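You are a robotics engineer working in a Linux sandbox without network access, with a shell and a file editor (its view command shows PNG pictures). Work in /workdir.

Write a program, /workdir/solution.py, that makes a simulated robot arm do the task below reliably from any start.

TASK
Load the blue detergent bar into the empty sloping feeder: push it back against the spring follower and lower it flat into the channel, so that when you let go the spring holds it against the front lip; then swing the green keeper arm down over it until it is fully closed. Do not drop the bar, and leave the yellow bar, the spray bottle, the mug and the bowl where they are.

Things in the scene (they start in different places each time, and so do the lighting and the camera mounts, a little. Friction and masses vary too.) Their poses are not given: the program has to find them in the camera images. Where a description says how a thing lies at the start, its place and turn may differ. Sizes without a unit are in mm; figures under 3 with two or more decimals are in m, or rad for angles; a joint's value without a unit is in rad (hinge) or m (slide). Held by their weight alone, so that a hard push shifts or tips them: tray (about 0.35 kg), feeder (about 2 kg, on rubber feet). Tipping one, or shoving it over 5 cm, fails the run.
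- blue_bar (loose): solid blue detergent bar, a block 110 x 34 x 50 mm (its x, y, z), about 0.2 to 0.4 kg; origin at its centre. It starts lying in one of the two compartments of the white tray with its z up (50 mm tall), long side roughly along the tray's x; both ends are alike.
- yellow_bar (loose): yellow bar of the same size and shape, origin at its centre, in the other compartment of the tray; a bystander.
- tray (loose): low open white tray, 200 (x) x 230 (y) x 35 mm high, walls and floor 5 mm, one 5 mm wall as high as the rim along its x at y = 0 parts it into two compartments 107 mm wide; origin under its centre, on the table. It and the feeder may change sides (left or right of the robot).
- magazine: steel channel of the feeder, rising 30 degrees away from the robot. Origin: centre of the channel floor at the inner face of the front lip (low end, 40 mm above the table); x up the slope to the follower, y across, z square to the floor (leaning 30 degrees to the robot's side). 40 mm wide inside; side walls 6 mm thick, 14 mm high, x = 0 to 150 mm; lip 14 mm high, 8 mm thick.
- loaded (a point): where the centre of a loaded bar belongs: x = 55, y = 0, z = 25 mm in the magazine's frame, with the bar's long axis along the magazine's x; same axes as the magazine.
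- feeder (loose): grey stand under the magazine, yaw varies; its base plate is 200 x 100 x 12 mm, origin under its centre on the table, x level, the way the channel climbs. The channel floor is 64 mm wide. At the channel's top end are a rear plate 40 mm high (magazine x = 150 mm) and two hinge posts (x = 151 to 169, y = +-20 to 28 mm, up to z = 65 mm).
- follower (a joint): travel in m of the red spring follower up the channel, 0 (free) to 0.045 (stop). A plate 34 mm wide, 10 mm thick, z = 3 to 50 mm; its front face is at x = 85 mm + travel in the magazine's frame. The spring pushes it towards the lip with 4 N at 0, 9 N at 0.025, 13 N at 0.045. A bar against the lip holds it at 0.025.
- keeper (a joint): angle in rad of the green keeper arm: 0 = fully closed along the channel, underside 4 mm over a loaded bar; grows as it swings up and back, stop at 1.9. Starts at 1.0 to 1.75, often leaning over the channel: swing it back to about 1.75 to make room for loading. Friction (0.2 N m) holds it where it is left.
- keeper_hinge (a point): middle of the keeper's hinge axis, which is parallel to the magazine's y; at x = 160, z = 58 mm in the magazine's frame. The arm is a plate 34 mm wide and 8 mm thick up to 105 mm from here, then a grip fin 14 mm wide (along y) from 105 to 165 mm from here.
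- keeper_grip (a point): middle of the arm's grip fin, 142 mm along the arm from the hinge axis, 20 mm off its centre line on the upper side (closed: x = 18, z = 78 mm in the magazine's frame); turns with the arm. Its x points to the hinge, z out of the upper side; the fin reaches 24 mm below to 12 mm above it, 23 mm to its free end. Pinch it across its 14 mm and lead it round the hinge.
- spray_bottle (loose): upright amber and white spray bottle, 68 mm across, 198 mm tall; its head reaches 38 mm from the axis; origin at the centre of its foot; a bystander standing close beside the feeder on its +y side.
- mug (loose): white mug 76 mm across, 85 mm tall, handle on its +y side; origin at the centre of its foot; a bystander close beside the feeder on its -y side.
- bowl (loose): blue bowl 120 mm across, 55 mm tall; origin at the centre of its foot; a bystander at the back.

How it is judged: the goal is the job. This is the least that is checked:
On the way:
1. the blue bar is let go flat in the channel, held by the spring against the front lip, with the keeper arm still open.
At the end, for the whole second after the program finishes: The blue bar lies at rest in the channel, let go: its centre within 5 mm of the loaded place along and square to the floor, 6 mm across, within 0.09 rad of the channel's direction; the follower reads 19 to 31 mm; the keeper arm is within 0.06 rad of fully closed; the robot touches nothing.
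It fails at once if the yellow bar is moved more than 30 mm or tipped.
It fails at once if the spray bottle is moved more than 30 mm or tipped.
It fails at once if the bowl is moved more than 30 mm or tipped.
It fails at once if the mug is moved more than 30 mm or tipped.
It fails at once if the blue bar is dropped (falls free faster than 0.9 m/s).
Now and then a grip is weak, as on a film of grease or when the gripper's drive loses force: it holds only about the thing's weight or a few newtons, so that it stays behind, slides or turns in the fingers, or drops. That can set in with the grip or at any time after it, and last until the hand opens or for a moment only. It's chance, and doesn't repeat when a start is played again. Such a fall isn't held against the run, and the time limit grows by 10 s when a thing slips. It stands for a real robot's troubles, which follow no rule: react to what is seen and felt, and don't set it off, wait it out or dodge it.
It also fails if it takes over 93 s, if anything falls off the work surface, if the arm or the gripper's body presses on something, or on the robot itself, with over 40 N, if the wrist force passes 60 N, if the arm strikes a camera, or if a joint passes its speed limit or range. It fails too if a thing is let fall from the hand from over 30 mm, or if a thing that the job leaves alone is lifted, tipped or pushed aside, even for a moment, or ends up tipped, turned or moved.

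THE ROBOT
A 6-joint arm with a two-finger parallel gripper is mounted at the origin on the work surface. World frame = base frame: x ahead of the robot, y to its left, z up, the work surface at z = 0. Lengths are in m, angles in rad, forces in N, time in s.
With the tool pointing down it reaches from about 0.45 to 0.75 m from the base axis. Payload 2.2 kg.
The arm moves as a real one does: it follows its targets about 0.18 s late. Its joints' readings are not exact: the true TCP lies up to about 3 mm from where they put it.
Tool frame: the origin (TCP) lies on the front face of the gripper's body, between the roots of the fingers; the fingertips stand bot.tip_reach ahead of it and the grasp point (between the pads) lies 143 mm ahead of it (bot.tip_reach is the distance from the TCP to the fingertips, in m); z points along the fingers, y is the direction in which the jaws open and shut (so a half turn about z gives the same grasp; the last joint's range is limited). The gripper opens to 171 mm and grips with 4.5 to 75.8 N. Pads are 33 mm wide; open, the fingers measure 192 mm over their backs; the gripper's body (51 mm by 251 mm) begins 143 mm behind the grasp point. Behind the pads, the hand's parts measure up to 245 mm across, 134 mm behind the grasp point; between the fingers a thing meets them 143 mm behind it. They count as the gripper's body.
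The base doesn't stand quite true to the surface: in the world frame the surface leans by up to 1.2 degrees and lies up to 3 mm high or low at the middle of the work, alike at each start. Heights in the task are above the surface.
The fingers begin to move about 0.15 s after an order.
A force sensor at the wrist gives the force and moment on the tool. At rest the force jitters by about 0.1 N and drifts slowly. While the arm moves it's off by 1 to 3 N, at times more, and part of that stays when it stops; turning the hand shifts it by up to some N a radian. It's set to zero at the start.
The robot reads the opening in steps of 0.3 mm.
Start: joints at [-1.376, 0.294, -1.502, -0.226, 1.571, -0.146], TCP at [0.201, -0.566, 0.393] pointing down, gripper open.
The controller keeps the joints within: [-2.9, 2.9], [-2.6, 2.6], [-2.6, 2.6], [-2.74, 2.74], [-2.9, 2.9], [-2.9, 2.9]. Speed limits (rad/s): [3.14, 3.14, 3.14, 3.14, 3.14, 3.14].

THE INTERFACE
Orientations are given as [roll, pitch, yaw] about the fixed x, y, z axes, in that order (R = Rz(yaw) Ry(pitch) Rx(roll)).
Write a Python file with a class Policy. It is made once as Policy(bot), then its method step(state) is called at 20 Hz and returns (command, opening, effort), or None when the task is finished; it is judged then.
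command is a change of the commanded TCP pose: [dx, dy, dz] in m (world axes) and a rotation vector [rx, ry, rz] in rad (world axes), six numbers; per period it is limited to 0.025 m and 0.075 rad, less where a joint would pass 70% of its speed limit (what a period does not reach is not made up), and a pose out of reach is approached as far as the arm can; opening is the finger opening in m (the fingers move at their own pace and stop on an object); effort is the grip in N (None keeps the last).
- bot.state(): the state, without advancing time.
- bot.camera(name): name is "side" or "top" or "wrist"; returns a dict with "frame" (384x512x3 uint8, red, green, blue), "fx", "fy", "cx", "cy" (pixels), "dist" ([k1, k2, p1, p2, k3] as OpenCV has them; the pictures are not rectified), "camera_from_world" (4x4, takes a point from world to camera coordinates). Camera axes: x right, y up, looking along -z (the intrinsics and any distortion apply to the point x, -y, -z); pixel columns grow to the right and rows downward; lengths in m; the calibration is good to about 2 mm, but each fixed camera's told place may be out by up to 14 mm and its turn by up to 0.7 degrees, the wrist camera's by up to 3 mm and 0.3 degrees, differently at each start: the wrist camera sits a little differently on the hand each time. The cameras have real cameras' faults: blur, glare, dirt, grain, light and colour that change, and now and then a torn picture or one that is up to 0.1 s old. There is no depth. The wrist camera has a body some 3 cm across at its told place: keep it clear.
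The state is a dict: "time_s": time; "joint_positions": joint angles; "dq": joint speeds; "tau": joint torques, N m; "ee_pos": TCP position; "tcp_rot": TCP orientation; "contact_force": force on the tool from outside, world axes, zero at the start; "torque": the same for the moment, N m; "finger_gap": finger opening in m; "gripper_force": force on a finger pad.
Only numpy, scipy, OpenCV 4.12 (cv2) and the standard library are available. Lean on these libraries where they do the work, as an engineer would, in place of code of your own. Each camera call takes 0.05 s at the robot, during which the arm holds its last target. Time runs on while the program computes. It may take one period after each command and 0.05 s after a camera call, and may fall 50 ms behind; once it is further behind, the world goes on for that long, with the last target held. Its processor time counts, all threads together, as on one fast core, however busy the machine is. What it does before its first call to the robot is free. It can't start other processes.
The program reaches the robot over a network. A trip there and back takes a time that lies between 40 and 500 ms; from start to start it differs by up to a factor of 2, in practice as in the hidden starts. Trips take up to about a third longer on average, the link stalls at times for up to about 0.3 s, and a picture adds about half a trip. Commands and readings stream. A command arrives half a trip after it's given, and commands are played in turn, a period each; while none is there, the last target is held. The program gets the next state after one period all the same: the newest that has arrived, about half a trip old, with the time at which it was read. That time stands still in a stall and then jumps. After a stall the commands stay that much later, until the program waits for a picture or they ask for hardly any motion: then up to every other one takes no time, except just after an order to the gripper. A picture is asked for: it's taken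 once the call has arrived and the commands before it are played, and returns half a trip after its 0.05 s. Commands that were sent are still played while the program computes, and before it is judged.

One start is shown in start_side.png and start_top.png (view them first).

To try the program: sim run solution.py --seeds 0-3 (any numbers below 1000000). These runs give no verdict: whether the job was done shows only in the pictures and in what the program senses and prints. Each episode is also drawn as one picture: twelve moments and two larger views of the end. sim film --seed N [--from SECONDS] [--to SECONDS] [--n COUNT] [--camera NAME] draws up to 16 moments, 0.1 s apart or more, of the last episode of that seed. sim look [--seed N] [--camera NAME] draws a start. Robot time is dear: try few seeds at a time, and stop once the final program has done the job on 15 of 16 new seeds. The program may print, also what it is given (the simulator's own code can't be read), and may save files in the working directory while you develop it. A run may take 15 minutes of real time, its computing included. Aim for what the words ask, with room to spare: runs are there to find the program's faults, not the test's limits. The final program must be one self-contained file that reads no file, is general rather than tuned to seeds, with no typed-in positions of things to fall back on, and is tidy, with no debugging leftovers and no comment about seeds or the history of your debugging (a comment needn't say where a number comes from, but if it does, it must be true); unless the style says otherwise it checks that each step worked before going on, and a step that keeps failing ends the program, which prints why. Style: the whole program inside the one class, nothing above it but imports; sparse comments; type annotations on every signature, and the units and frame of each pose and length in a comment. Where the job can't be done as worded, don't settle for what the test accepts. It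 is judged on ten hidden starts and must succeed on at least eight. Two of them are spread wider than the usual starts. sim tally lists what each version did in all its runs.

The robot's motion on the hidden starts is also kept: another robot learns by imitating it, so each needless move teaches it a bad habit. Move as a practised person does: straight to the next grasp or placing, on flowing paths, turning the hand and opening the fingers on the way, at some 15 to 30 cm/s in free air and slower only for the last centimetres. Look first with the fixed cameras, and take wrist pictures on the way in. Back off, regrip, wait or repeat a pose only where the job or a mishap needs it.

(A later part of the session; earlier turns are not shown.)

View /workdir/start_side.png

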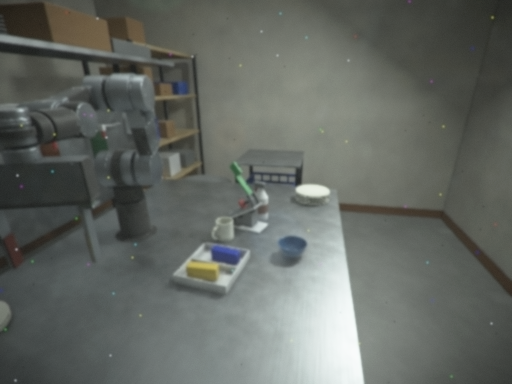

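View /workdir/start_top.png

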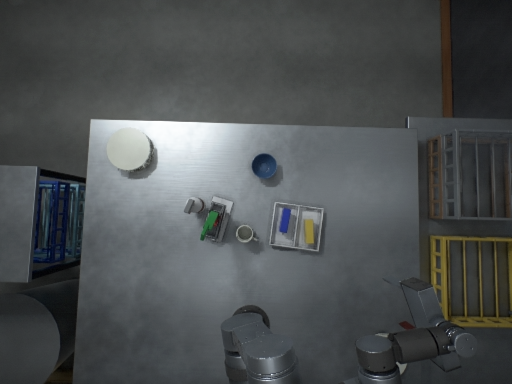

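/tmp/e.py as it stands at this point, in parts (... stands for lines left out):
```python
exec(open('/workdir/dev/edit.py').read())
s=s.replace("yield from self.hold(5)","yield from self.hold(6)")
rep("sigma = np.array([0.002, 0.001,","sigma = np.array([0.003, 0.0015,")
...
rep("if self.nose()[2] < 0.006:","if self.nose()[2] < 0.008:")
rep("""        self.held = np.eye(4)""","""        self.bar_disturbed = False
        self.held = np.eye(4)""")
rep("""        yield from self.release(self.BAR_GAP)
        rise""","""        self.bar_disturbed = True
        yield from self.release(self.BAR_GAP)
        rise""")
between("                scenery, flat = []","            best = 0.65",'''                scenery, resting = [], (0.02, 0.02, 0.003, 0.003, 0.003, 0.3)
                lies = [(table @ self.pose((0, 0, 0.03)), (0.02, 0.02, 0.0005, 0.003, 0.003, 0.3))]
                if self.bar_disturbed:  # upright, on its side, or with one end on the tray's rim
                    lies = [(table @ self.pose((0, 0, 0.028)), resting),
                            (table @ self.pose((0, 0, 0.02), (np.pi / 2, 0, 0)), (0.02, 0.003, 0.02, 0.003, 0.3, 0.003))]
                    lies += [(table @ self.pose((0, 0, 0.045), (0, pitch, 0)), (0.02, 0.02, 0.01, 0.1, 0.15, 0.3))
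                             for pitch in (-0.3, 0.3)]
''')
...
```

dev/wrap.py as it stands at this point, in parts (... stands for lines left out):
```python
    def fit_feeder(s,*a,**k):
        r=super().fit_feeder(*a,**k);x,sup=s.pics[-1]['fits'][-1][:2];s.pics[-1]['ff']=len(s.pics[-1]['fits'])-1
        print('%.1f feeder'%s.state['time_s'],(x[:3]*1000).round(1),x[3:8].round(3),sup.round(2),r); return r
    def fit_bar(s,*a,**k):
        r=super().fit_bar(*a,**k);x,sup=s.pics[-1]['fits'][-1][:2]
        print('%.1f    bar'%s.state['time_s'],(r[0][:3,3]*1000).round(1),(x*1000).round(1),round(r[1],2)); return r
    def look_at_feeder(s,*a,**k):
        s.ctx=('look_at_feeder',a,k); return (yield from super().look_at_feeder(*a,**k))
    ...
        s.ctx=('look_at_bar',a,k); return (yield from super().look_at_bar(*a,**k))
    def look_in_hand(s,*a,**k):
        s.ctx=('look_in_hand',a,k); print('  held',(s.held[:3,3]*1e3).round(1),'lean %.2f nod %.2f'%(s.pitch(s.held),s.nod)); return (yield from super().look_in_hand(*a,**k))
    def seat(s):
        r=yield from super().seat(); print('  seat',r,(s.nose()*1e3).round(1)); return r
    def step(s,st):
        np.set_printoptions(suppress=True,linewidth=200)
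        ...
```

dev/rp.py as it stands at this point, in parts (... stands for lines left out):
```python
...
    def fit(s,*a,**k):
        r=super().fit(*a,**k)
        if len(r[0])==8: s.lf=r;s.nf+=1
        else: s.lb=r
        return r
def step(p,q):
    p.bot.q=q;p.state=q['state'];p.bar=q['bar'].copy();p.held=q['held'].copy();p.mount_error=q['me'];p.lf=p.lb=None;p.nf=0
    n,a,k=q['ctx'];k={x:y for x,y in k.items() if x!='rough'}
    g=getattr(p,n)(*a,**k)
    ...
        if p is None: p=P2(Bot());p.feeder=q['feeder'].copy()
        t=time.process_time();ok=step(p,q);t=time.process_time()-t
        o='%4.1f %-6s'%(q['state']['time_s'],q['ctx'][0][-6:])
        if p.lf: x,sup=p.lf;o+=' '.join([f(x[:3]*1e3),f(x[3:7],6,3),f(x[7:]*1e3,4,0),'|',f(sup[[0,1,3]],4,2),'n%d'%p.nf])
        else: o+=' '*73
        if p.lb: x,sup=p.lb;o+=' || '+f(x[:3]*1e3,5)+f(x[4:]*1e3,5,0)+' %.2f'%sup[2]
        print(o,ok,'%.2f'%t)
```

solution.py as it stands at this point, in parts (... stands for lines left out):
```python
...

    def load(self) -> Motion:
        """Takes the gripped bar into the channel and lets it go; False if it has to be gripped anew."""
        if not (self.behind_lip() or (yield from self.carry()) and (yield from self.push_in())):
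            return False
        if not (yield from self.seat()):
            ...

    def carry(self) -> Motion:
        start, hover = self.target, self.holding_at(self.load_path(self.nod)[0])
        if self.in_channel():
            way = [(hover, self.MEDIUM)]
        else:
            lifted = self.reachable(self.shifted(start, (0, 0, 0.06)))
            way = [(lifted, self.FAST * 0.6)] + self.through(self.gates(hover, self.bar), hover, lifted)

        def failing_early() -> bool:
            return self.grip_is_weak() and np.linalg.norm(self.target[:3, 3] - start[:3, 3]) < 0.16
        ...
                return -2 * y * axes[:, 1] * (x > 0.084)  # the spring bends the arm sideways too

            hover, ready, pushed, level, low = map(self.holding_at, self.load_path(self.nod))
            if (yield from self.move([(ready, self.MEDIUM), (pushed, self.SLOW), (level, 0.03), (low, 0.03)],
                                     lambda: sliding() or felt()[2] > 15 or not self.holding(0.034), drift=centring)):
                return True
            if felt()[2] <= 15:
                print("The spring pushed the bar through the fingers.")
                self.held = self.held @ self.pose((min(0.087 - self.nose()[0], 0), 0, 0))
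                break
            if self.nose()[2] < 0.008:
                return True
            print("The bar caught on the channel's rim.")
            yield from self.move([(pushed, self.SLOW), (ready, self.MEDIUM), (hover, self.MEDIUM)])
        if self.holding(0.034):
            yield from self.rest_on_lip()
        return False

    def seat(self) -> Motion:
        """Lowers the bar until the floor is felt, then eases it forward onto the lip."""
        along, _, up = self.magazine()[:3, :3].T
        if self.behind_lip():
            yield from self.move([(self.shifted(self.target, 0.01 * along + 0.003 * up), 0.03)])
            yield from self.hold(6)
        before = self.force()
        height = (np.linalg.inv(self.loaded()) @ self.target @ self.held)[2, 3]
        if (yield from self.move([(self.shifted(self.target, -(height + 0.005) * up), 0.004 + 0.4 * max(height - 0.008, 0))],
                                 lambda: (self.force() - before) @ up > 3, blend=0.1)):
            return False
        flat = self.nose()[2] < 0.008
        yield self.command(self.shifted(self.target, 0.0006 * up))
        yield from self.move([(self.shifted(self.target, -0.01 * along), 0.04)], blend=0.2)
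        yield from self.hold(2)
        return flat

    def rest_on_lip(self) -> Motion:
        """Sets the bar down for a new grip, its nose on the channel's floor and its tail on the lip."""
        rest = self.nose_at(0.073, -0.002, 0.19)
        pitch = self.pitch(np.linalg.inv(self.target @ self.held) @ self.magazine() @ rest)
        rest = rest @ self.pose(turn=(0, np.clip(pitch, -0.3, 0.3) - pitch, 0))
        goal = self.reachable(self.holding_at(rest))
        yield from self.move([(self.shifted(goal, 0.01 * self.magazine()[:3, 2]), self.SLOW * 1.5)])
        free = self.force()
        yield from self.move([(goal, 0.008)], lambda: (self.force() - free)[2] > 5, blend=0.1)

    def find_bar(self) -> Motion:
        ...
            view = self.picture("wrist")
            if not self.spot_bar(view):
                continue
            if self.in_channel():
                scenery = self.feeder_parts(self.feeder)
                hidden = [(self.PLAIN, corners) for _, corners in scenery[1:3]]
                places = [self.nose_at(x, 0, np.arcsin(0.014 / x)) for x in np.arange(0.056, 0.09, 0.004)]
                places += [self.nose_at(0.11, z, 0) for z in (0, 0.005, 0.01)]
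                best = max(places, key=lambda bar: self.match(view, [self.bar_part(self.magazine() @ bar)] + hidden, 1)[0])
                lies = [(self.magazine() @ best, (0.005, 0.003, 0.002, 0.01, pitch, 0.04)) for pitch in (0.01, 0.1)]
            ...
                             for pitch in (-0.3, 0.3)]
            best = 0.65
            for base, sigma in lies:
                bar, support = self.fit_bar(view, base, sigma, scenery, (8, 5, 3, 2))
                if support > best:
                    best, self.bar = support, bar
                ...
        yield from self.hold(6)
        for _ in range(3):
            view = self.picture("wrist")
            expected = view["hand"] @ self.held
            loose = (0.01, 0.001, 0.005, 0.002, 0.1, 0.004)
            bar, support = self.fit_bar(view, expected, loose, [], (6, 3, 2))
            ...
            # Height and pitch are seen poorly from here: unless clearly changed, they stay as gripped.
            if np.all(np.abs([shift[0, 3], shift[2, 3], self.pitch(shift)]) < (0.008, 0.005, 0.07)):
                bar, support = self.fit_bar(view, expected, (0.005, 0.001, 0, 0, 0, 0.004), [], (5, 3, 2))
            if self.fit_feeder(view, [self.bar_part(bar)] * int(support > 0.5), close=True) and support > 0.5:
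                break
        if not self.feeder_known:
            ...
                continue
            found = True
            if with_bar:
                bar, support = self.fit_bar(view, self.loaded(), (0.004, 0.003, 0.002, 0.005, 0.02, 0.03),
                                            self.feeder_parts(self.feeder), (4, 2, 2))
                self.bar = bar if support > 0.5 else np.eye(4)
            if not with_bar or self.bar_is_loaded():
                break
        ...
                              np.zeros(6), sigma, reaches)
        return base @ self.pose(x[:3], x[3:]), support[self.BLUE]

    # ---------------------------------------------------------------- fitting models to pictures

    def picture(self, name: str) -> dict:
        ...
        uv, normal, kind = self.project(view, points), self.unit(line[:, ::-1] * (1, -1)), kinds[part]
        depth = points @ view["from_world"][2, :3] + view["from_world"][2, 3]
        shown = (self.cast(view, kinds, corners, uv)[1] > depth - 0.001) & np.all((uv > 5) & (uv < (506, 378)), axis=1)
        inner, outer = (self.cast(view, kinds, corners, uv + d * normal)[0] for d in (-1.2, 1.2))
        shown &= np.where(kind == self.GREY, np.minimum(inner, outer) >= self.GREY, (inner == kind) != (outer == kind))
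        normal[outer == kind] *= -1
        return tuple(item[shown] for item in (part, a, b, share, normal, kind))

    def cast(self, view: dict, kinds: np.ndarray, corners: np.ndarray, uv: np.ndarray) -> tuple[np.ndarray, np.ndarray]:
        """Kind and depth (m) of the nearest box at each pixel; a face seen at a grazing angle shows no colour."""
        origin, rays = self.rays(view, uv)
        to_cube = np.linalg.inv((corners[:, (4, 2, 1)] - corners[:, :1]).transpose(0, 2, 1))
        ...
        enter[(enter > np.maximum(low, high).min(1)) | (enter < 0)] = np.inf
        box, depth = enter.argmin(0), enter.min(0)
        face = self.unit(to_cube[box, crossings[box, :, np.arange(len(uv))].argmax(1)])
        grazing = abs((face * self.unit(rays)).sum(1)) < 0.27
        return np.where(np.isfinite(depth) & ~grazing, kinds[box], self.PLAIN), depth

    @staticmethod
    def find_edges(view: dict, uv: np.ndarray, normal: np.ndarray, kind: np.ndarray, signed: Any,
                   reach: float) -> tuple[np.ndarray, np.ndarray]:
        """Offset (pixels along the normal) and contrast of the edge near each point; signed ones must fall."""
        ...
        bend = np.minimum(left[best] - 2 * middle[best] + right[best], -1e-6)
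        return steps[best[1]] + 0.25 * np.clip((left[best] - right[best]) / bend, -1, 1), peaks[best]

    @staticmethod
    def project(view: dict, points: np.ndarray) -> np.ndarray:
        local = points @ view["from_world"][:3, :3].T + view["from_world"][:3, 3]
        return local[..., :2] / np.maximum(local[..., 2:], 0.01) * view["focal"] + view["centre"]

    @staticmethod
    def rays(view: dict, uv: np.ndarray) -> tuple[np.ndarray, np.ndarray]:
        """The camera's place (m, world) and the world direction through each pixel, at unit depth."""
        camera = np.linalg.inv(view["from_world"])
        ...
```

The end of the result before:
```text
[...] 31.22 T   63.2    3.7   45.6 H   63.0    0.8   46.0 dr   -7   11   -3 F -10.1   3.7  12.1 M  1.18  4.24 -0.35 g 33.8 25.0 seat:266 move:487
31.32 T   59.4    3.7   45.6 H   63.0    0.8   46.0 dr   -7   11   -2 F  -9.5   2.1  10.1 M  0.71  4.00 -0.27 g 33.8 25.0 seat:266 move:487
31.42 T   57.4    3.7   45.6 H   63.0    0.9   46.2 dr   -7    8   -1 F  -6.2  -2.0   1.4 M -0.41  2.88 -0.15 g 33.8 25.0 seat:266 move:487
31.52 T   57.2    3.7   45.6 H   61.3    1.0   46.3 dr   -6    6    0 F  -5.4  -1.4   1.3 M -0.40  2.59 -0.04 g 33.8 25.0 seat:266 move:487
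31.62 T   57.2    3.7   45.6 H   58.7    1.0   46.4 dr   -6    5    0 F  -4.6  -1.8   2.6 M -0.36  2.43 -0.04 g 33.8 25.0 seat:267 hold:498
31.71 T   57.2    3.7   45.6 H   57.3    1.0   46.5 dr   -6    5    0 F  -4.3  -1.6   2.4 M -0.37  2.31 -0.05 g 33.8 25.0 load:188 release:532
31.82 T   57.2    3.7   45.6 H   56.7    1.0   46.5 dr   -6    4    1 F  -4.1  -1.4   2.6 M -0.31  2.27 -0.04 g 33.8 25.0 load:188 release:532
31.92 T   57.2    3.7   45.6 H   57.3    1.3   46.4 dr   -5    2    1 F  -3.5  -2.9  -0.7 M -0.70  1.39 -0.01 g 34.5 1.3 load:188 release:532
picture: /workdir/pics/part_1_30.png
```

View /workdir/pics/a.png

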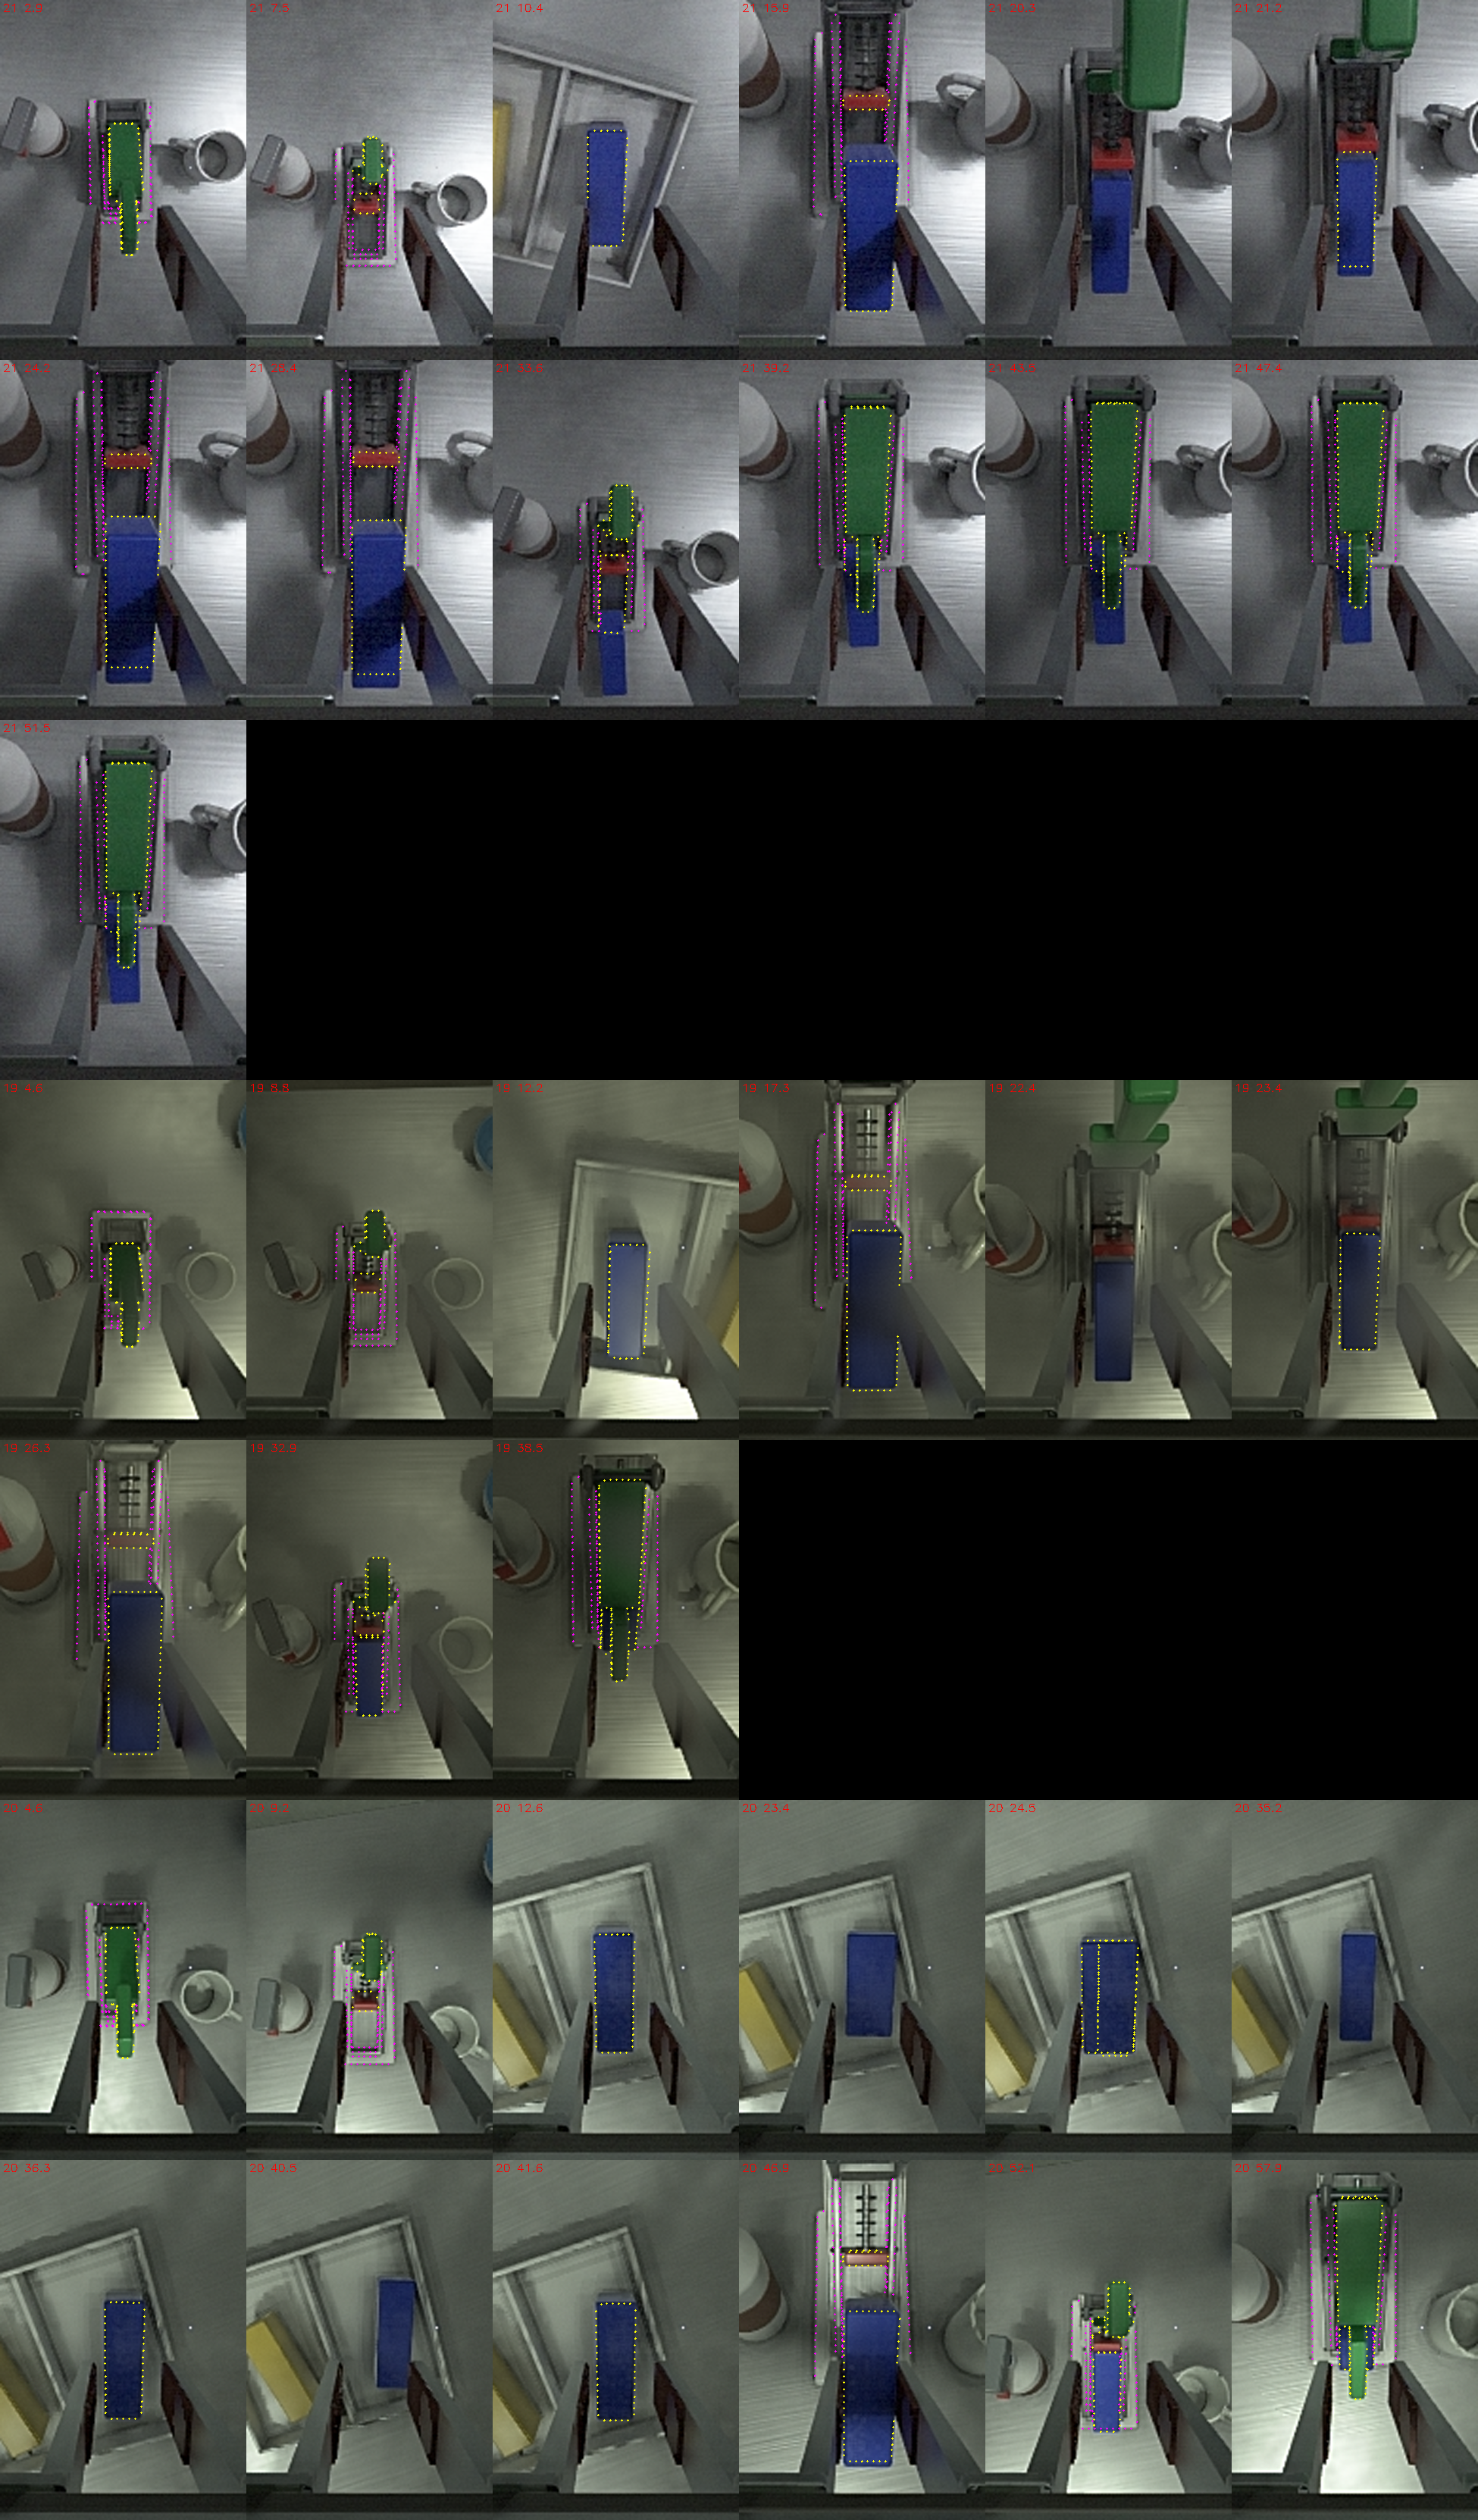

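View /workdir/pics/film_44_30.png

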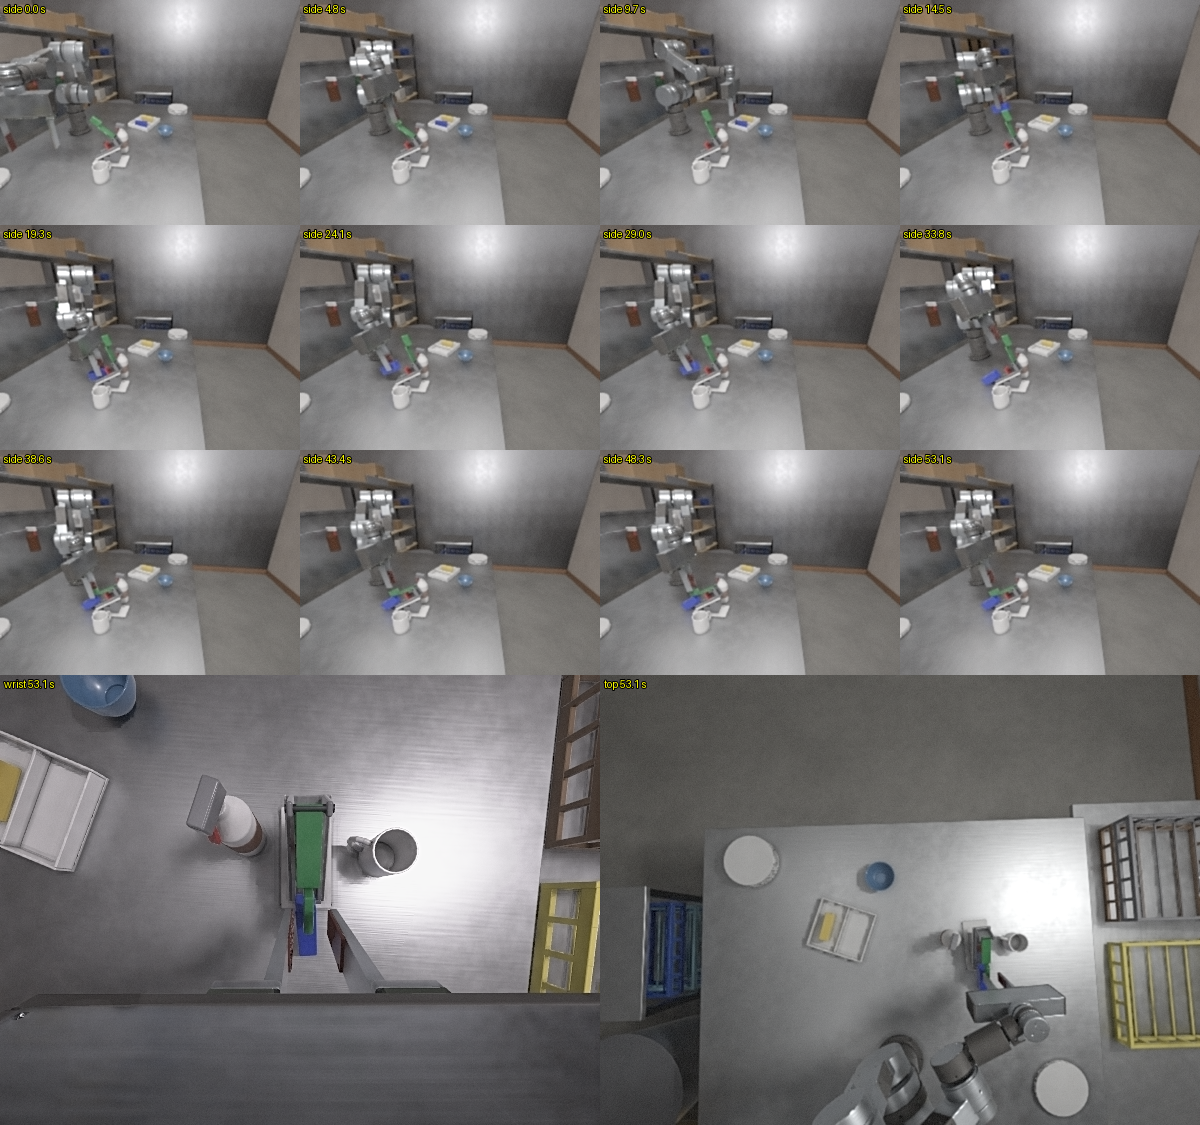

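```bash
cd /workdir; cat > /tmp/e.py <<'E'
exec(open('/workdir/dev/edit.py').read())
between("        inner, outer = (self.cast(view","        return tuple(item[shown]",'''        sides = [self.cast(view, kinds, corners, uv + d * normal) for d in (-1.2, 1.2)]
        inner, outer = ((seen == kind) * vivid for seen, _, vivid in sides)
        shown &= np.where(kind == self.GREY, np.minimum(sides[0][0], sides[1][0]) >= self.GREY, inner != outer)
        normal[outer > inner] *= -1
''')
rep('''uv: np.ndarray) -> tuple[np.ndarray, np.ndarray]:
        """Kind and depth (m) of the nearest box at each pixel; a face seen at a grazing angle shows no colour."""''','''uv: np.ndarray) -> tuple[np.ndarray, ...]:
        """Kind, depth (m) and vividness (0 to 2; faces pale at grazing angles) of the nearest box at each pixel."""''')
between("        grazing = abs(","    @staticmethod\n    def find_edges",'''        vivid = np.digitize(abs((face * self.unit(rays)).sum(1)), (0.17, 0.42))
        return np.where(np.isfinite(depth), kinds[box], self.PLAIN), depth, vivid

''')
between("    def fit_bar","    # ---------------------------------------------------------------- fitting",'''    def fit_bar(self, view: dict, base: np.ndarray, sigma: Sequence[float]) -> tuple[np.ndarray, float]:
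        """The bar's pose near `base`, and the share of its outline that was found."""
        keeper = [(self.PLAIN, corners) for _, corners in self.feeder_parts(self.feeder, coloured_only=True)[1:]]
        keeper = keeper if np.linalg.norm(base[:3, 3] - self.loaded()[:3, 3]) < 0.04 else []
        shift = self.match(view, [self.bar_part(base)] + keeper, 14)[1]
        slopes = (self.project(view, base[:3, 3] + 1e-3 * base[:3, :3].T) - self.project(view, base[:3, 3])).T * 1e3
        free = np.array(sigma[:3]) >= 0.004
        free[2] &= not free[1]
        base = base @ self.pose(np.linalg.lstsq(slopes * free, shift, rcond=None)[0])
        x, support = self.fit(view, lambda x: [self.bar_part(base @ self.pose(x[:3], x[3:]))] + keeper,
                              np.zeros(6), sigma, (4, 2.5, 2) if max(sigma[3:]) > 0.05 else (2.5, 2))
        return base @ self.pose(x[:3], x[3:]), support[self.BLUE]

''')
rep("""        free = np.array(sigma[:3]) >= 0.004
        free[2] &= not free[1]
""","""        free = np.array(sigma[:3]) > 0.006
""")
between("            if self.in_channel():\n                scenery","            else:\n                yaw",'''            if self.in_channel():
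                places = [self.nose_at(x, 0, np.arcsin(0.014 / x)) for x in np.arange(0.052, 0.09, 0.004)]
                places += [self.nose_at(0.11, z, 0) for z in (0, 0.005, 0.01)]
                place = max(places, key=lambda bar: self.match(view, [self.bar_part(self.magazine() @ bar)], 1)[0])
                lies = [(self.magazine() @ place, (0.007, 0.003, 0.002, 0.01, pitch, 0.04)) for pitch in (0.01, 0.1)]
''')
rep("scenery, resting = [], (","resting = (")
rep("(0.02, 0.02, 0.01, 0.1, 0.15, 0.3)","(0.02, 0.02, 0.006, 0.1, 0.15, 0.3)")
rep("self.fit_bar(view, base, sigma, scenery, (8, 5, 3, 2))","self.fit_bar(view, base, sigma)")
between("            expected = view[\"hand\"]","            if self.fit_feeder(view, [self.bar_part(bar)] * int",'''            bar, support = self.fit_bar(view, view["hand"] @ self.held, (0.007, 0.001, 0, 0, 0, 0.004))
            if support < 0.9:  # it may have sunk or turned between the pads
                guesses = [view["hand"] @ self.pose((0, 0, z), (0, pitch, 0)) @ self.held
                           for z in (0, 0.01) for pitch in np.arange(-1.2, 1.21, 0.15)]
                guess = max(guesses, key=lambda pose: self.match(view, [self.bar_part(pose)], 14)[0])
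                fits = [self.fit_bar(view, base, (0.01, 0.001, 0.004, 0.002, 0.08, 0.004)) for base in (bar, guess)]
                bar, support = max([(bar, support + 0.1)] + fits, key=lambda fit: fit[1])
''')
rep("""self.fit_bar(view, self.loaded(), (0.004, 0.003, 0.002, 0.005, 0.02, 0.03),
                                            self.feeder_parts(self.feeder), (4, 2, 2))
                self.bar = bar if support > 0.5""","""self.fit_bar(view, self.loaded(), (0.007, 0.003, 0.002, 0.005, 0.02, 0.03))
                self.bar = bar if support > 0.6""")
between("        if not (self.behind_lip() or","        yield from self.release(self.BAR_GAP)\n        yield from self.move([(self.target @",'''        if self.behind_lip():
            along, _, up = self.magazine()[:3, :3].T
            yield from self.move([(self.shifted(self.target, 0.01 * along + 0.003 * up), 0.03)])
            yield from self.hold(6)
            seated = yield from self.feel_for_floor()
        else:
            seated = (yield from self.carry()) and (yield from self.push_in())
        if not seated:
            return False
        yield from self.move([(self.shifted(self.target, -0.01 * self.magazine()[:3, 0]), 0.04)], blend=0.2)
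        yield from self.hold(2)
''')
between("            if (yield from self.move([(ready, self.MEDIUM), (pushed","    def rest_on_lip",'''            if (yield from self.move([(ready, self.MEDIUM), (pushed, self.SLOW), (level, 0.03), (low, 0.03)],
                                     lambda: sliding() or felt()[2] > 13 or not self.holding(0.034), drift=centring)):
                if not (yield from self.feel_for_floor()):
                    return False
            elif felt()[2] <= 13:
                print("The spring pushed the bar through the fingers.")
                self.held = self.held @ self.pose((min(0.087 - self.nose()[0], 0), 0, 0))
                break
            if self.nose()[2] < 0.006:
                return True
            print("The bar caught on the channel's rim.")
            yield from self.move([(pushed, self.SLOW), (ready, self.MEDIUM), (hover, self.MEDIUM)])
        if self.holding(0.034):
            yield from self.rest_on_lip()
        return False

    def feel_for_floor(self) -> Motion:
        """Lowers the bar until it meets something; the arm is stiff this way, so it goes slowly."""
        up, before = self.magazine()[:3, 2], self.force()
        height = (np.linalg.inv(self.loaded()) @ self.target @ self.held)[2, 3]
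        way = [(self.shifted(self.target, -max(height - 0.006, 0) * up), 0.015),
               (self.shifted(self.target, -(height + 0.005) * up), 0.004)]
        if (yield from self.move(way, lambda: (self.force() - before) @ up > 3, blend=0.1)):
            print("The bar was not felt to reach the channel's floor.")
            return False
        yield self.command(self.shifted(self.target, 0.0006 * up))
        return True

''')
rep("""        yield from self.move([(self.shifted(goal, 0.01 * self.magazine()[:3, 2]), self.SLOW * 1.5)])
        free = self.force()
        yield from self.move([(goal, 0.008)], lambda: (self.force() - free)[2] > 5, blend=0.1)""","""        for way, limit in (((self.shifted(goal, 0.01 * self.magazine()[:3, 2]), self.SLOW), 15), ((goal, 0.008), 5)):
            free = self.force()
            if not (yield from self.move([way], lambda: np.linalg.norm(self.force() - free) > limit, blend=0.2)):
                break""")
save()
s=open('/workdir/dev/wrap.py').read()
s=s.replace("def seat(s):","def feel_for_floor(s):").replace("super().seat()","super().feel_for_floor()")
s=s.replace("(x*1000).round(1),round(r[1],2))","((np.linalg.inv(a[1])@r[0])[:3,3]*1000).round(1),(x[3:]*1000).round(),round(r[1],2))")
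open('/workdir/dev/wrap.py','w').write(s)
s=open('/workdir/dev/rp.py').read()
s=s.replace("        else: s.lb=r\n        return r\n","        return r\n    def fit_bar(s,v,b,sg):\n        r=super().fit_bar(v,b,sg);D=np.linalg.inv(b)@r[0];s.lb=(s.lb or '')+' ||'+f(D[:3,3]*1e3,5)+' %4.0f %.2f'%(s.pitch(D)*1e3,r[1]);return r\n")
s=s.replace("if p.lb: x,sup=p.lb;o+=' || '+f(x[:3]*1e3,5)+f(x[4:]*1e3,5,0)+' %.2f'%sup[2]","if p.lb: o+=p.lb[:100]").replace("else: o+=' '*73","else: o+=' '*10").replace("p.lf=p.lb=None","p.lf=p.lb=None;p.bar_disturbed=q['state']['time_s']>15")
s=s.replace("f(x[:3]*1e3),f(x[3:7],6,3)","f(x[:2]*1e3),f(x[5:7],6,3)")
open('/workdir/dev/rp.py','w').write(s)
E
python3 /tmp/e.py; OMP_NUM_THREADS=1 python3 dev/rp.py 3 4 5 6 7 8 9 10 11 12 13 14 19 20 21 22 | grep -E -- "--|\|\||FAIL"
```

```text
-- 3
11.7 at_bar           || -3.0   0.0   0.3    1 0.94 None 0.02
16.1 at_bar           || -1.2   1.1   3.8    1 1.00 None 0.02
17.3 at_bar           || -2.7  -0.1   3.0    1 0.98 None 0.02
22.4 n_hand 380.0  244.7 -0.197  1.867    0 | 0.00 0.96 0.94 n1 ||  0.7  -0.3  -0.0    0 0.87 ||  1.4   0.1   2.5   25 0.86 ||  2.1  -0.0  -2.0 -107 0.62 True 0.11
27.7 feeder 381.7  244.8 -0.198  1.866   25 | 0.83 0.67 0.82 n1 || -1.2   2.4   1.6   25 0.83 None 0.08
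33.4 feeder 380.4  244.6 -0.198 -0.002   25 | 0.93 0.00 0.82 n2 || -0.6   1.8   1.2    3 0.56 || -0.4   1.8   1.2    3 0.62 None 0.22
33.4 feeder 380.4  244.5 -0.197 -0.003   25 | 0.96 0.00 0.84 n3 || -0.9   1.7   0.9    2 0.56 || -0.8   1.7   0.9    2 0.56 || -0.8   1.7   0.9    2 0.56 None 0.31
33.4 feeder 379.4  244.7 -0.195 -0.014   25 | 0.97 0.00 0.82 n1 ||  0.6   2.0   1.2    3 0.69 None 0.11
-- 4
11.0 at_bar           ||  0.3   0.1   0.1    0 1.00 None 0.02
16.5 n_hand 490.9 -125.5 -0.094  1.818    0 | 0.00 0.89 0.83 n1 ||  0.6  -0.4   0.0    0 0.87 ||  0.4   0.1   2.5   10 0.92 || -1.4  -0.3   2.7  102 0.79 True 0.12
21.9 feeder 491.3 -125.7 -0.093  1.819   25 | 0.84 1.00 0.91 n1 ||  0.0  -0.9   1.4   18 0.86 None 0.08
27.6 feeder 489.8 -126.5 -0.084 -0.016   25 | 0.94 0.00 0.91 n1 ||  2.3   0.5   1.7    5 1.00 None 0.12
-- 5
10.1 at_bar           || -1.4  -0.6   0.2    1 0.90 None 0.02
15.6 n_hand 484.1 -292.3 -0.293  1.782    0 | 0.00 0.88 0.81 n1 ||  2.4  -0.5  -0.0    0 0.94 True 0.03
20.8 feeder 485.7 -293.7 -0.294  1.788   26 | 1.00 0.87 0.86 n1 ||  0.4  -0.7   1.9   16 0.85 None 0.09
26.4 feeder 485.7 -293.2 -0.290 -0.002   25 | 0.97 0.00 0.95 n1 ||  0.7   0.3   1.8    5 1.00 None 0.11
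-- 6
 3.0 at_bar           ||  1.7   0.2   0.2    1 1.00 None 0.02
 8.4 n_hand 390.9  311.5 -0.152  1.670    0 | 0.00 1.00 0.81 n2 ||  0.7  -0.5  -0.0    0 0.84 ||  0.6   0.1   2.6    1 0.93 || -1.5  -0.4   2.4   82 0.84 True 0.14
13.8 feeder 390.0  312.1 -0.153  1.660   26 | 0.94 0.90 0.88 n1 ||  0.6   1.9   1.8   17 0.91 None 0.08
19.3 feeder 388.0  311.8 -0.152 -0.036   25 | 0.92 0.00 0.80 n1 ||  3.9   3.4   2.3    6 1.00 None 0.11
-- 7
11.8 at_bar           || -4.0   0.3   0.2    1 0.88 None 0.02
17.1 n_hand 380.2  244.5 -0.193  1.869    0 | 0.00 0.89 0.90 n1 || -0.3  -0.3  -0.0    0 0.88 ||  1.6   0.1   2.8  -22 0.89 || -0.3  -0.1   2.9  122 0.89 True 0.13
22.7 feeder 381.5  243.6 -0.193  1.871   25 | 0.97 0.71 0.83 n1 || -1.6  -0.8   1.4   29 0.81 None 0.09
28.3 feeder 380.3  244.2 -0.192  0.035   25 | 0.96 0.00 0.90 n1 || -0.1  -0.4   1.3    3 0.81 None 0.12
-- 8
10.5 at_bar           || -1.6  -0.1   0.4    1 0.88 None 0.02
16.5 n_hand 433.2 -325.0 -0.248  1.771    0 | 0.00 1.00 0.66 n1 || -0.1  -0.4   0.0   -0 0.89 ||  0.5   0.0   1.1   21 0.93 ||  1.3  -0.4   5.8    5 0.57 True 0.12
22.2 feeder 438.3 -323.3 -0.258  1.775   26 | 1.00 0.93 0.89 n1 ||  0.2  -0.5   1.7   18 0.85 None 0.09
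27.7 feeder 436.6 -324.7 -0.251  0.006   25 | 0.99 0.00 0.85 n1 ||  1.2   0.5   1.1    3 1.00 None 0.12
-- 9
 9.5 at_bar           || -1.9  -0.4  -0.1    1 0.98 None 0.02
14.6 n_hand 433.9 -226.4  0.200  1.757    0 | 0.00 0.89 0.84 n1 || -0.5  -0.8  -0.0    0 0.82 ||  0.1  -0.0  -0.2   29 0.94 || 19.9  -0.3 -10.8   60 0.76 True 0.12
20.1 feeder 434.7 -226.2  0.198  1.755   25 | 0.94 0.85 0.90 n1 || -0.3  -0.4   1.5   17 0.85 None 0.08
25.8 feeder 433.7 -226.7  0.202  0.052   25 | 1.00 0.00 0.80 n1 ||  0.4  -0.7   1.0    4 0.88 None 0.11
29.9 feeder 434.1 -226.8  0.199 -0.007   25 | 1.00 0.00 0.85 n1 || -0.3  -0.5   1.2    3 1.00 None 0.12
-- 10
 3.4 at_bar           ||  0.4  -0.1  -0.1    0 1.00 None 0.02
 7.6 n_hand 420.4  221.0  0.194  1.700    0 | 0.00 0.97 0.93 n2 ||  0.0  -0.3   0.0   -0 0.88 ||-12.7  -0.0  -0.6  -19 0.81 ||-17.2  -0.4   6.5  197 0.89 True 0.14
 7.6 n_hand 420.4  220.7  0.195  1.700    0 | 0.00 0.97 0.96 n1 ||  0.0  -0.3  -0.0    0 0.87 ||-12.7  -0.0  -0.6  -11 0.80 ||-17.1  -0.4   6.4  220 0.87 True 0.12
 7.6 n_hand 420.4  220.7  0.195  1.700    0 | 0.00 0.97 0.93 n1 || -0.2  -0.3  -0.0   -0 0.88 ||-12.3  -0.1  -0.5  -11 0.78 ||-17.1  -0.4   6.4  200 0.89 True 0.13
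11.9 n_hand 422.9  221.7  0.194  1.700    0 | 0.00 0.96 0.93 n1 ||  8.2  -0.6   0.0    0 0.41 ||  0.1  -0.0  -0.6   -5 0.41 || 26.3  -0.2  -6.5   59 0.52 True 0.12
12.8 at_bar           ||  0.3   3.2  -0.8    0 1.00 None 0.04
15.7 n_hand 423.2  221.7  0.194  1.700    0 | 0.00 0.97 0.94 n1 || -2.0  -0.2  -0.0    0 0.72 || -3.1  -0.2  -7.7 -187 0.94 ||-11.4  -0.4  -2.7   76 0.98 True 0.12
15.7 n_hand 423.2  221.6  0.194  1.700    0 | 0.00 0.97 0.93 n1 || -2.0  -0.2  -0.0   -0 0.75 || -3.1  -0.2  -7.7 -184 1.00 ||-11.5  -0.5  -2.8   79 1.00 True 0.12
15.7 n_hand 423.1  221.7  0.193  1.700    0 | 0.00 0.93 0.94 n1 || -2.1  -0.2   0.0   -0 0.75 || -3.1  -0.2  -7.7 -185 0.98 ||-11.4  -0.5  -2.7   77 0.96 True 0.12
-- 11
10.3 at_bar           || -3.3  -1.3  -0.1   -0 1.00 None 0.02
16.1 n_hand 378.4 -249.4 -0.329  1.791    0 | 0.00 0.84 0.82 n1 ||-22.7  -0.7   0.0    0 0.79 ||-20.0  -0.0   0.2   15 0.67 ||-15.1  -1.2  -0.4   -3 0.60 True 0.12
21.6 feeder 377.0 -251.2 -0.326  1.814   29 | 0.93 0.87 0.88 n1 ||  4.2   1.2   0.8    8 0.83 None 0.09
27.3 feeder 381.0 -250.5 -0.329  0.047   25 | 1.00 0.00 0.83 n1 || -0.1  -0.3   1.2    4 0.94 None 0.11
31.1 feeder 381.0 -250.6 -0.332 -0.011   25 | 0.93 0.00 0.95 n1 || -0.3  -0.0   1.5    4 0.88 None 0.11
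-- 12
12.4 at_bar           || -0.4  -0.0   0.2    1 1.00 None 0.02
18.1 n_hand 343.0  339.4 -0.223  1.793    0 | 0.00 1.00 0.79 n1 || -0.4  -0.8   0.0    0 0.92 True 0.03
-- 13
 3.1 at_bar           ||  1.2   0.9   0.0    1 0.95 None 0.02
 8.1 n_hand 493.2  235.1 -0.169  1.760    0 | 0.00 1.00 0.93 n2 ||  0.2  -0.5   0.0    0 0.98 True 0.05
13.5 feeder 493.0  236.0 -0.173  1.730   27 | 0.88 0.92 0.80 n1 ||  1.3  -1.5   0.6   11 0.91 None 0.08
19.2 feeder 490.9  235.8 -0.168 -0.030   25 | 0.98 0.00 0.94 n1 ||  2.9  -1.1  -0.1   -1 1.00 None 0.11
-- 14
11.2 at_bar           || -7.3  -0.2  -0.3   -0 1.00 None 0.02
15.6 n_hand 404.6  141.0  0.249  1.841    0 | 0.00 0.86 0.79 n1 ||-20.3  -0.6   0.0    0 0.74 ||-16.1   0.1   0.9   -2 0.69 ||-12.0  -1.0  -0.2   -5 0.59 True 0.11
-- 19
12.2 at_bar           ||  0.6  -2.4  -0.3   -1 0.86 None 0.02
17.3 n_hand 512.7  260.3 -0.024  1.786    0 | 0.00 0.76 0.80 n1 ||  2.6  -0.2  -0.0    0 0.82 || -2.4  -0.2  -0.9   88 0.75 ||  0.2  -0.3  -0.9   87 0.78 True 0.12
22.4 n_hand 512.1  259.9 -0.023  1.786    0 | 0.00 0.83 0.80 n1 ||  7.9  -0.2  -0.0   -0 0.46 ||  8.2   0.0   0.1    9 0.53 || 19.2  -0.3  -6.4  115 0.59 True 0.11
23.4 at_bar           || -3.7   0.3  -4.9   -7 0.88 None 0.04
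26.3 n_hand 512.7  260.2 -0.026  1.786    0 | 0.00 0.81 0.72 n1 || -0.9  -0.4  -0.0   -0 0.80 || -0.8  -0.1   0.6  112 0.85 || -3.1  -0.5  -0.7   70 0.93 True 0.12
32.9 feeder 511.9  259.4 -0.025  1.789   26 | 0.88 0.73 0.88 n3 || -9.0  -0.6  -2.4  -17 0.76 || -8.8  -0.5  -2.4  -17 0.76 || -8.8  -0.5  -2.4  -17 0.76 None 0.26
38.5 feeder 510.6  259.8 -0.022 -0.017   25 | 0.91 0.00 0.88 n1 || -2.1  -1.8   1.2    0 0.87 None 0.11
-- 20
12.6 at_bar           ||  0.1  -0.4  -0.1   -0 0.89 None 0.02
23.4 at_bar           || -0.3   7.0  -6.4   -1 0.62 || -1.4   2.5   0.7    6 1.00 None 0.03
24.5 at_bar           || -0.6   7.7  -2.2   -0 0.59 || -5.7  -1.3   0.0   -5 0.96 None 0.03
35.2 at_bar           ||  2.3   0.2   2.9    0 0.95 None 0.02
36.3 at_bar           ||  0.5   0.2   0.6    1 1.00 None 0.02
40.5 at_bar           ||  1.3   2.4   6.7    0 1.00 None 0.02
41.6 at_bar           ||  0.2  -0.0   2.5   -0 1.00 None 0.02
46.9 n_hand 527.8  287.9 -0.176  1.751    0 | 0.00 1.00 0.79 n1 ||  0.9  -0.6   0.0   -0 0.98 True 0.03
52.1 feeder 526.2  288.9 -0.178  1.745   25 | 0.97 0.93 0.86 n1 || -1.6  -1.0   1.4   21 0.83 None 0.08
57.9 feeder 525.1  286.9 -0.171  0.007   25 | 0.98 0.00 0.86 n1 || -0.2  -0.5   1.3    2 1.00 None 0.11
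-- 21
10.4 at_bar           || -1.8  -0.6   0.1    1 1.00 None 0.02
15.9 n_hand 365.5 -328.6  0.063  1.760    0 | 0.00 1.00 0.91 n1 || -0.5  -0.8  -0.0    0 0.97 True 0.03
20.3 n_hand 407.8 -267.1 -0.048  1.760    0 | 0.00 0.08 0.61 n9 || 15.2  -0.9   0.0    0 0.44 || 14.2   0.1  -7.4   21 0.63 || 18.2  -0.9  -3.3   17 0.50 || 15.2   True 0.48
21.2 at_bar           || -4.7   0.3  -0.6   17 1.00 None 0.04
24.2 n_hand 365.5 -328.7  0.066  1.760    0 | 0.00 1.00 0.95 n1 || -9.4  -1.0  -0.0    0 0.96 True 0.03
28.4 n_hand 365.4 -328.6  0.064  1.760    0 | 0.00 1.00 0.91 n1 ||-15.1   0.0   0.0    0 0.84 || -9.4   0.1   3.6   49 0.78 ||-13.3   0.2   3.0   74 0.96 True 0.12
33.6 feeder 364.8 -327.9  0.061  1.762   24 | 0.91 0.15 0.95 n3 ||-40.1   1.5   0.5    0 0.70 ||-40.1   1.4   0.5    0 0.70 ||-40.1   1.4   0.5    0 0.70 None 0.26
39.2 feeder 361.6 -328.5  0.064  0.062   25 | 1.00 0.00 0.83 n3 ||-28.8   1.8   2.0    5 0.76 ||-28.8   1.9   2.0    5 0.76 ||-28.8   1.9   2.0    5 0.76 None 0.32
43.5 feeder 361.3 -328.5  0.063  0.053   25 | 1.00 0.00 0.89 n3 ||-11.1   1.8   1.5    5 0.82 ||-11.1   1.8   1.5    5 0.82 ||-11.1   1.8   1.5    5 0.82 None 0.31
47.4 feeder 361.3 -328.5  0.064  0.056   25 | 0.99 0.00 0.88 n3 ||-14.3   1.9   1.4    5 0.71 ||-14.3   1.9   1.4    5 0.71 ||-14.3   1.9   1.4    5 0.71 None 0.30
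51.5 feeder 361.2 -328.6  0.064  0.055   25 | 0.99 0.00 0.89 n3 ||-28.6   1.8   1.8    5 0.76 ||-28.6   1.8   1.8    5 0.76 ||-28.6   1.8   1.8    5 0.76 None 0.32
-- 22
11.6 at_bar           || -0.6   0.7   0.2    0 0.95 None 0.02
16.3 n_hand 571.7  186.1 -0.128  1.760    0 | 0.00 0.76 0.88 n1 || -1.3  -0.1   0.0    0 0.97 True 0.03
21.1 n_hand 577.7  186.2 -0.132  1.760    0 | 0.00 0.78 0.79 n3 || 25.5  -0.5   0.0   -0 0.39 || 14.3  -0.4  15.9  -36 0.45 || 25.1  -0.7  10.8  -91 0.51 True 0.15
22.0 at_bar           ||  6.1  -1.7  -0.8  -14 0.91 None 0.04
28.8 feeder 573.5  187.8 -0.136  1.738   28 | 0.86 0.50 0.76 n1 || -4.0  -0.5   0.2   -2 0.79 None 0.09
34.7 feeder 576.3  185.0 -0.136  0.090   25 | 0.88 0.00 0.88 n1 || -5.8  -0.2   1.8    4 0.94 None 0.11
```

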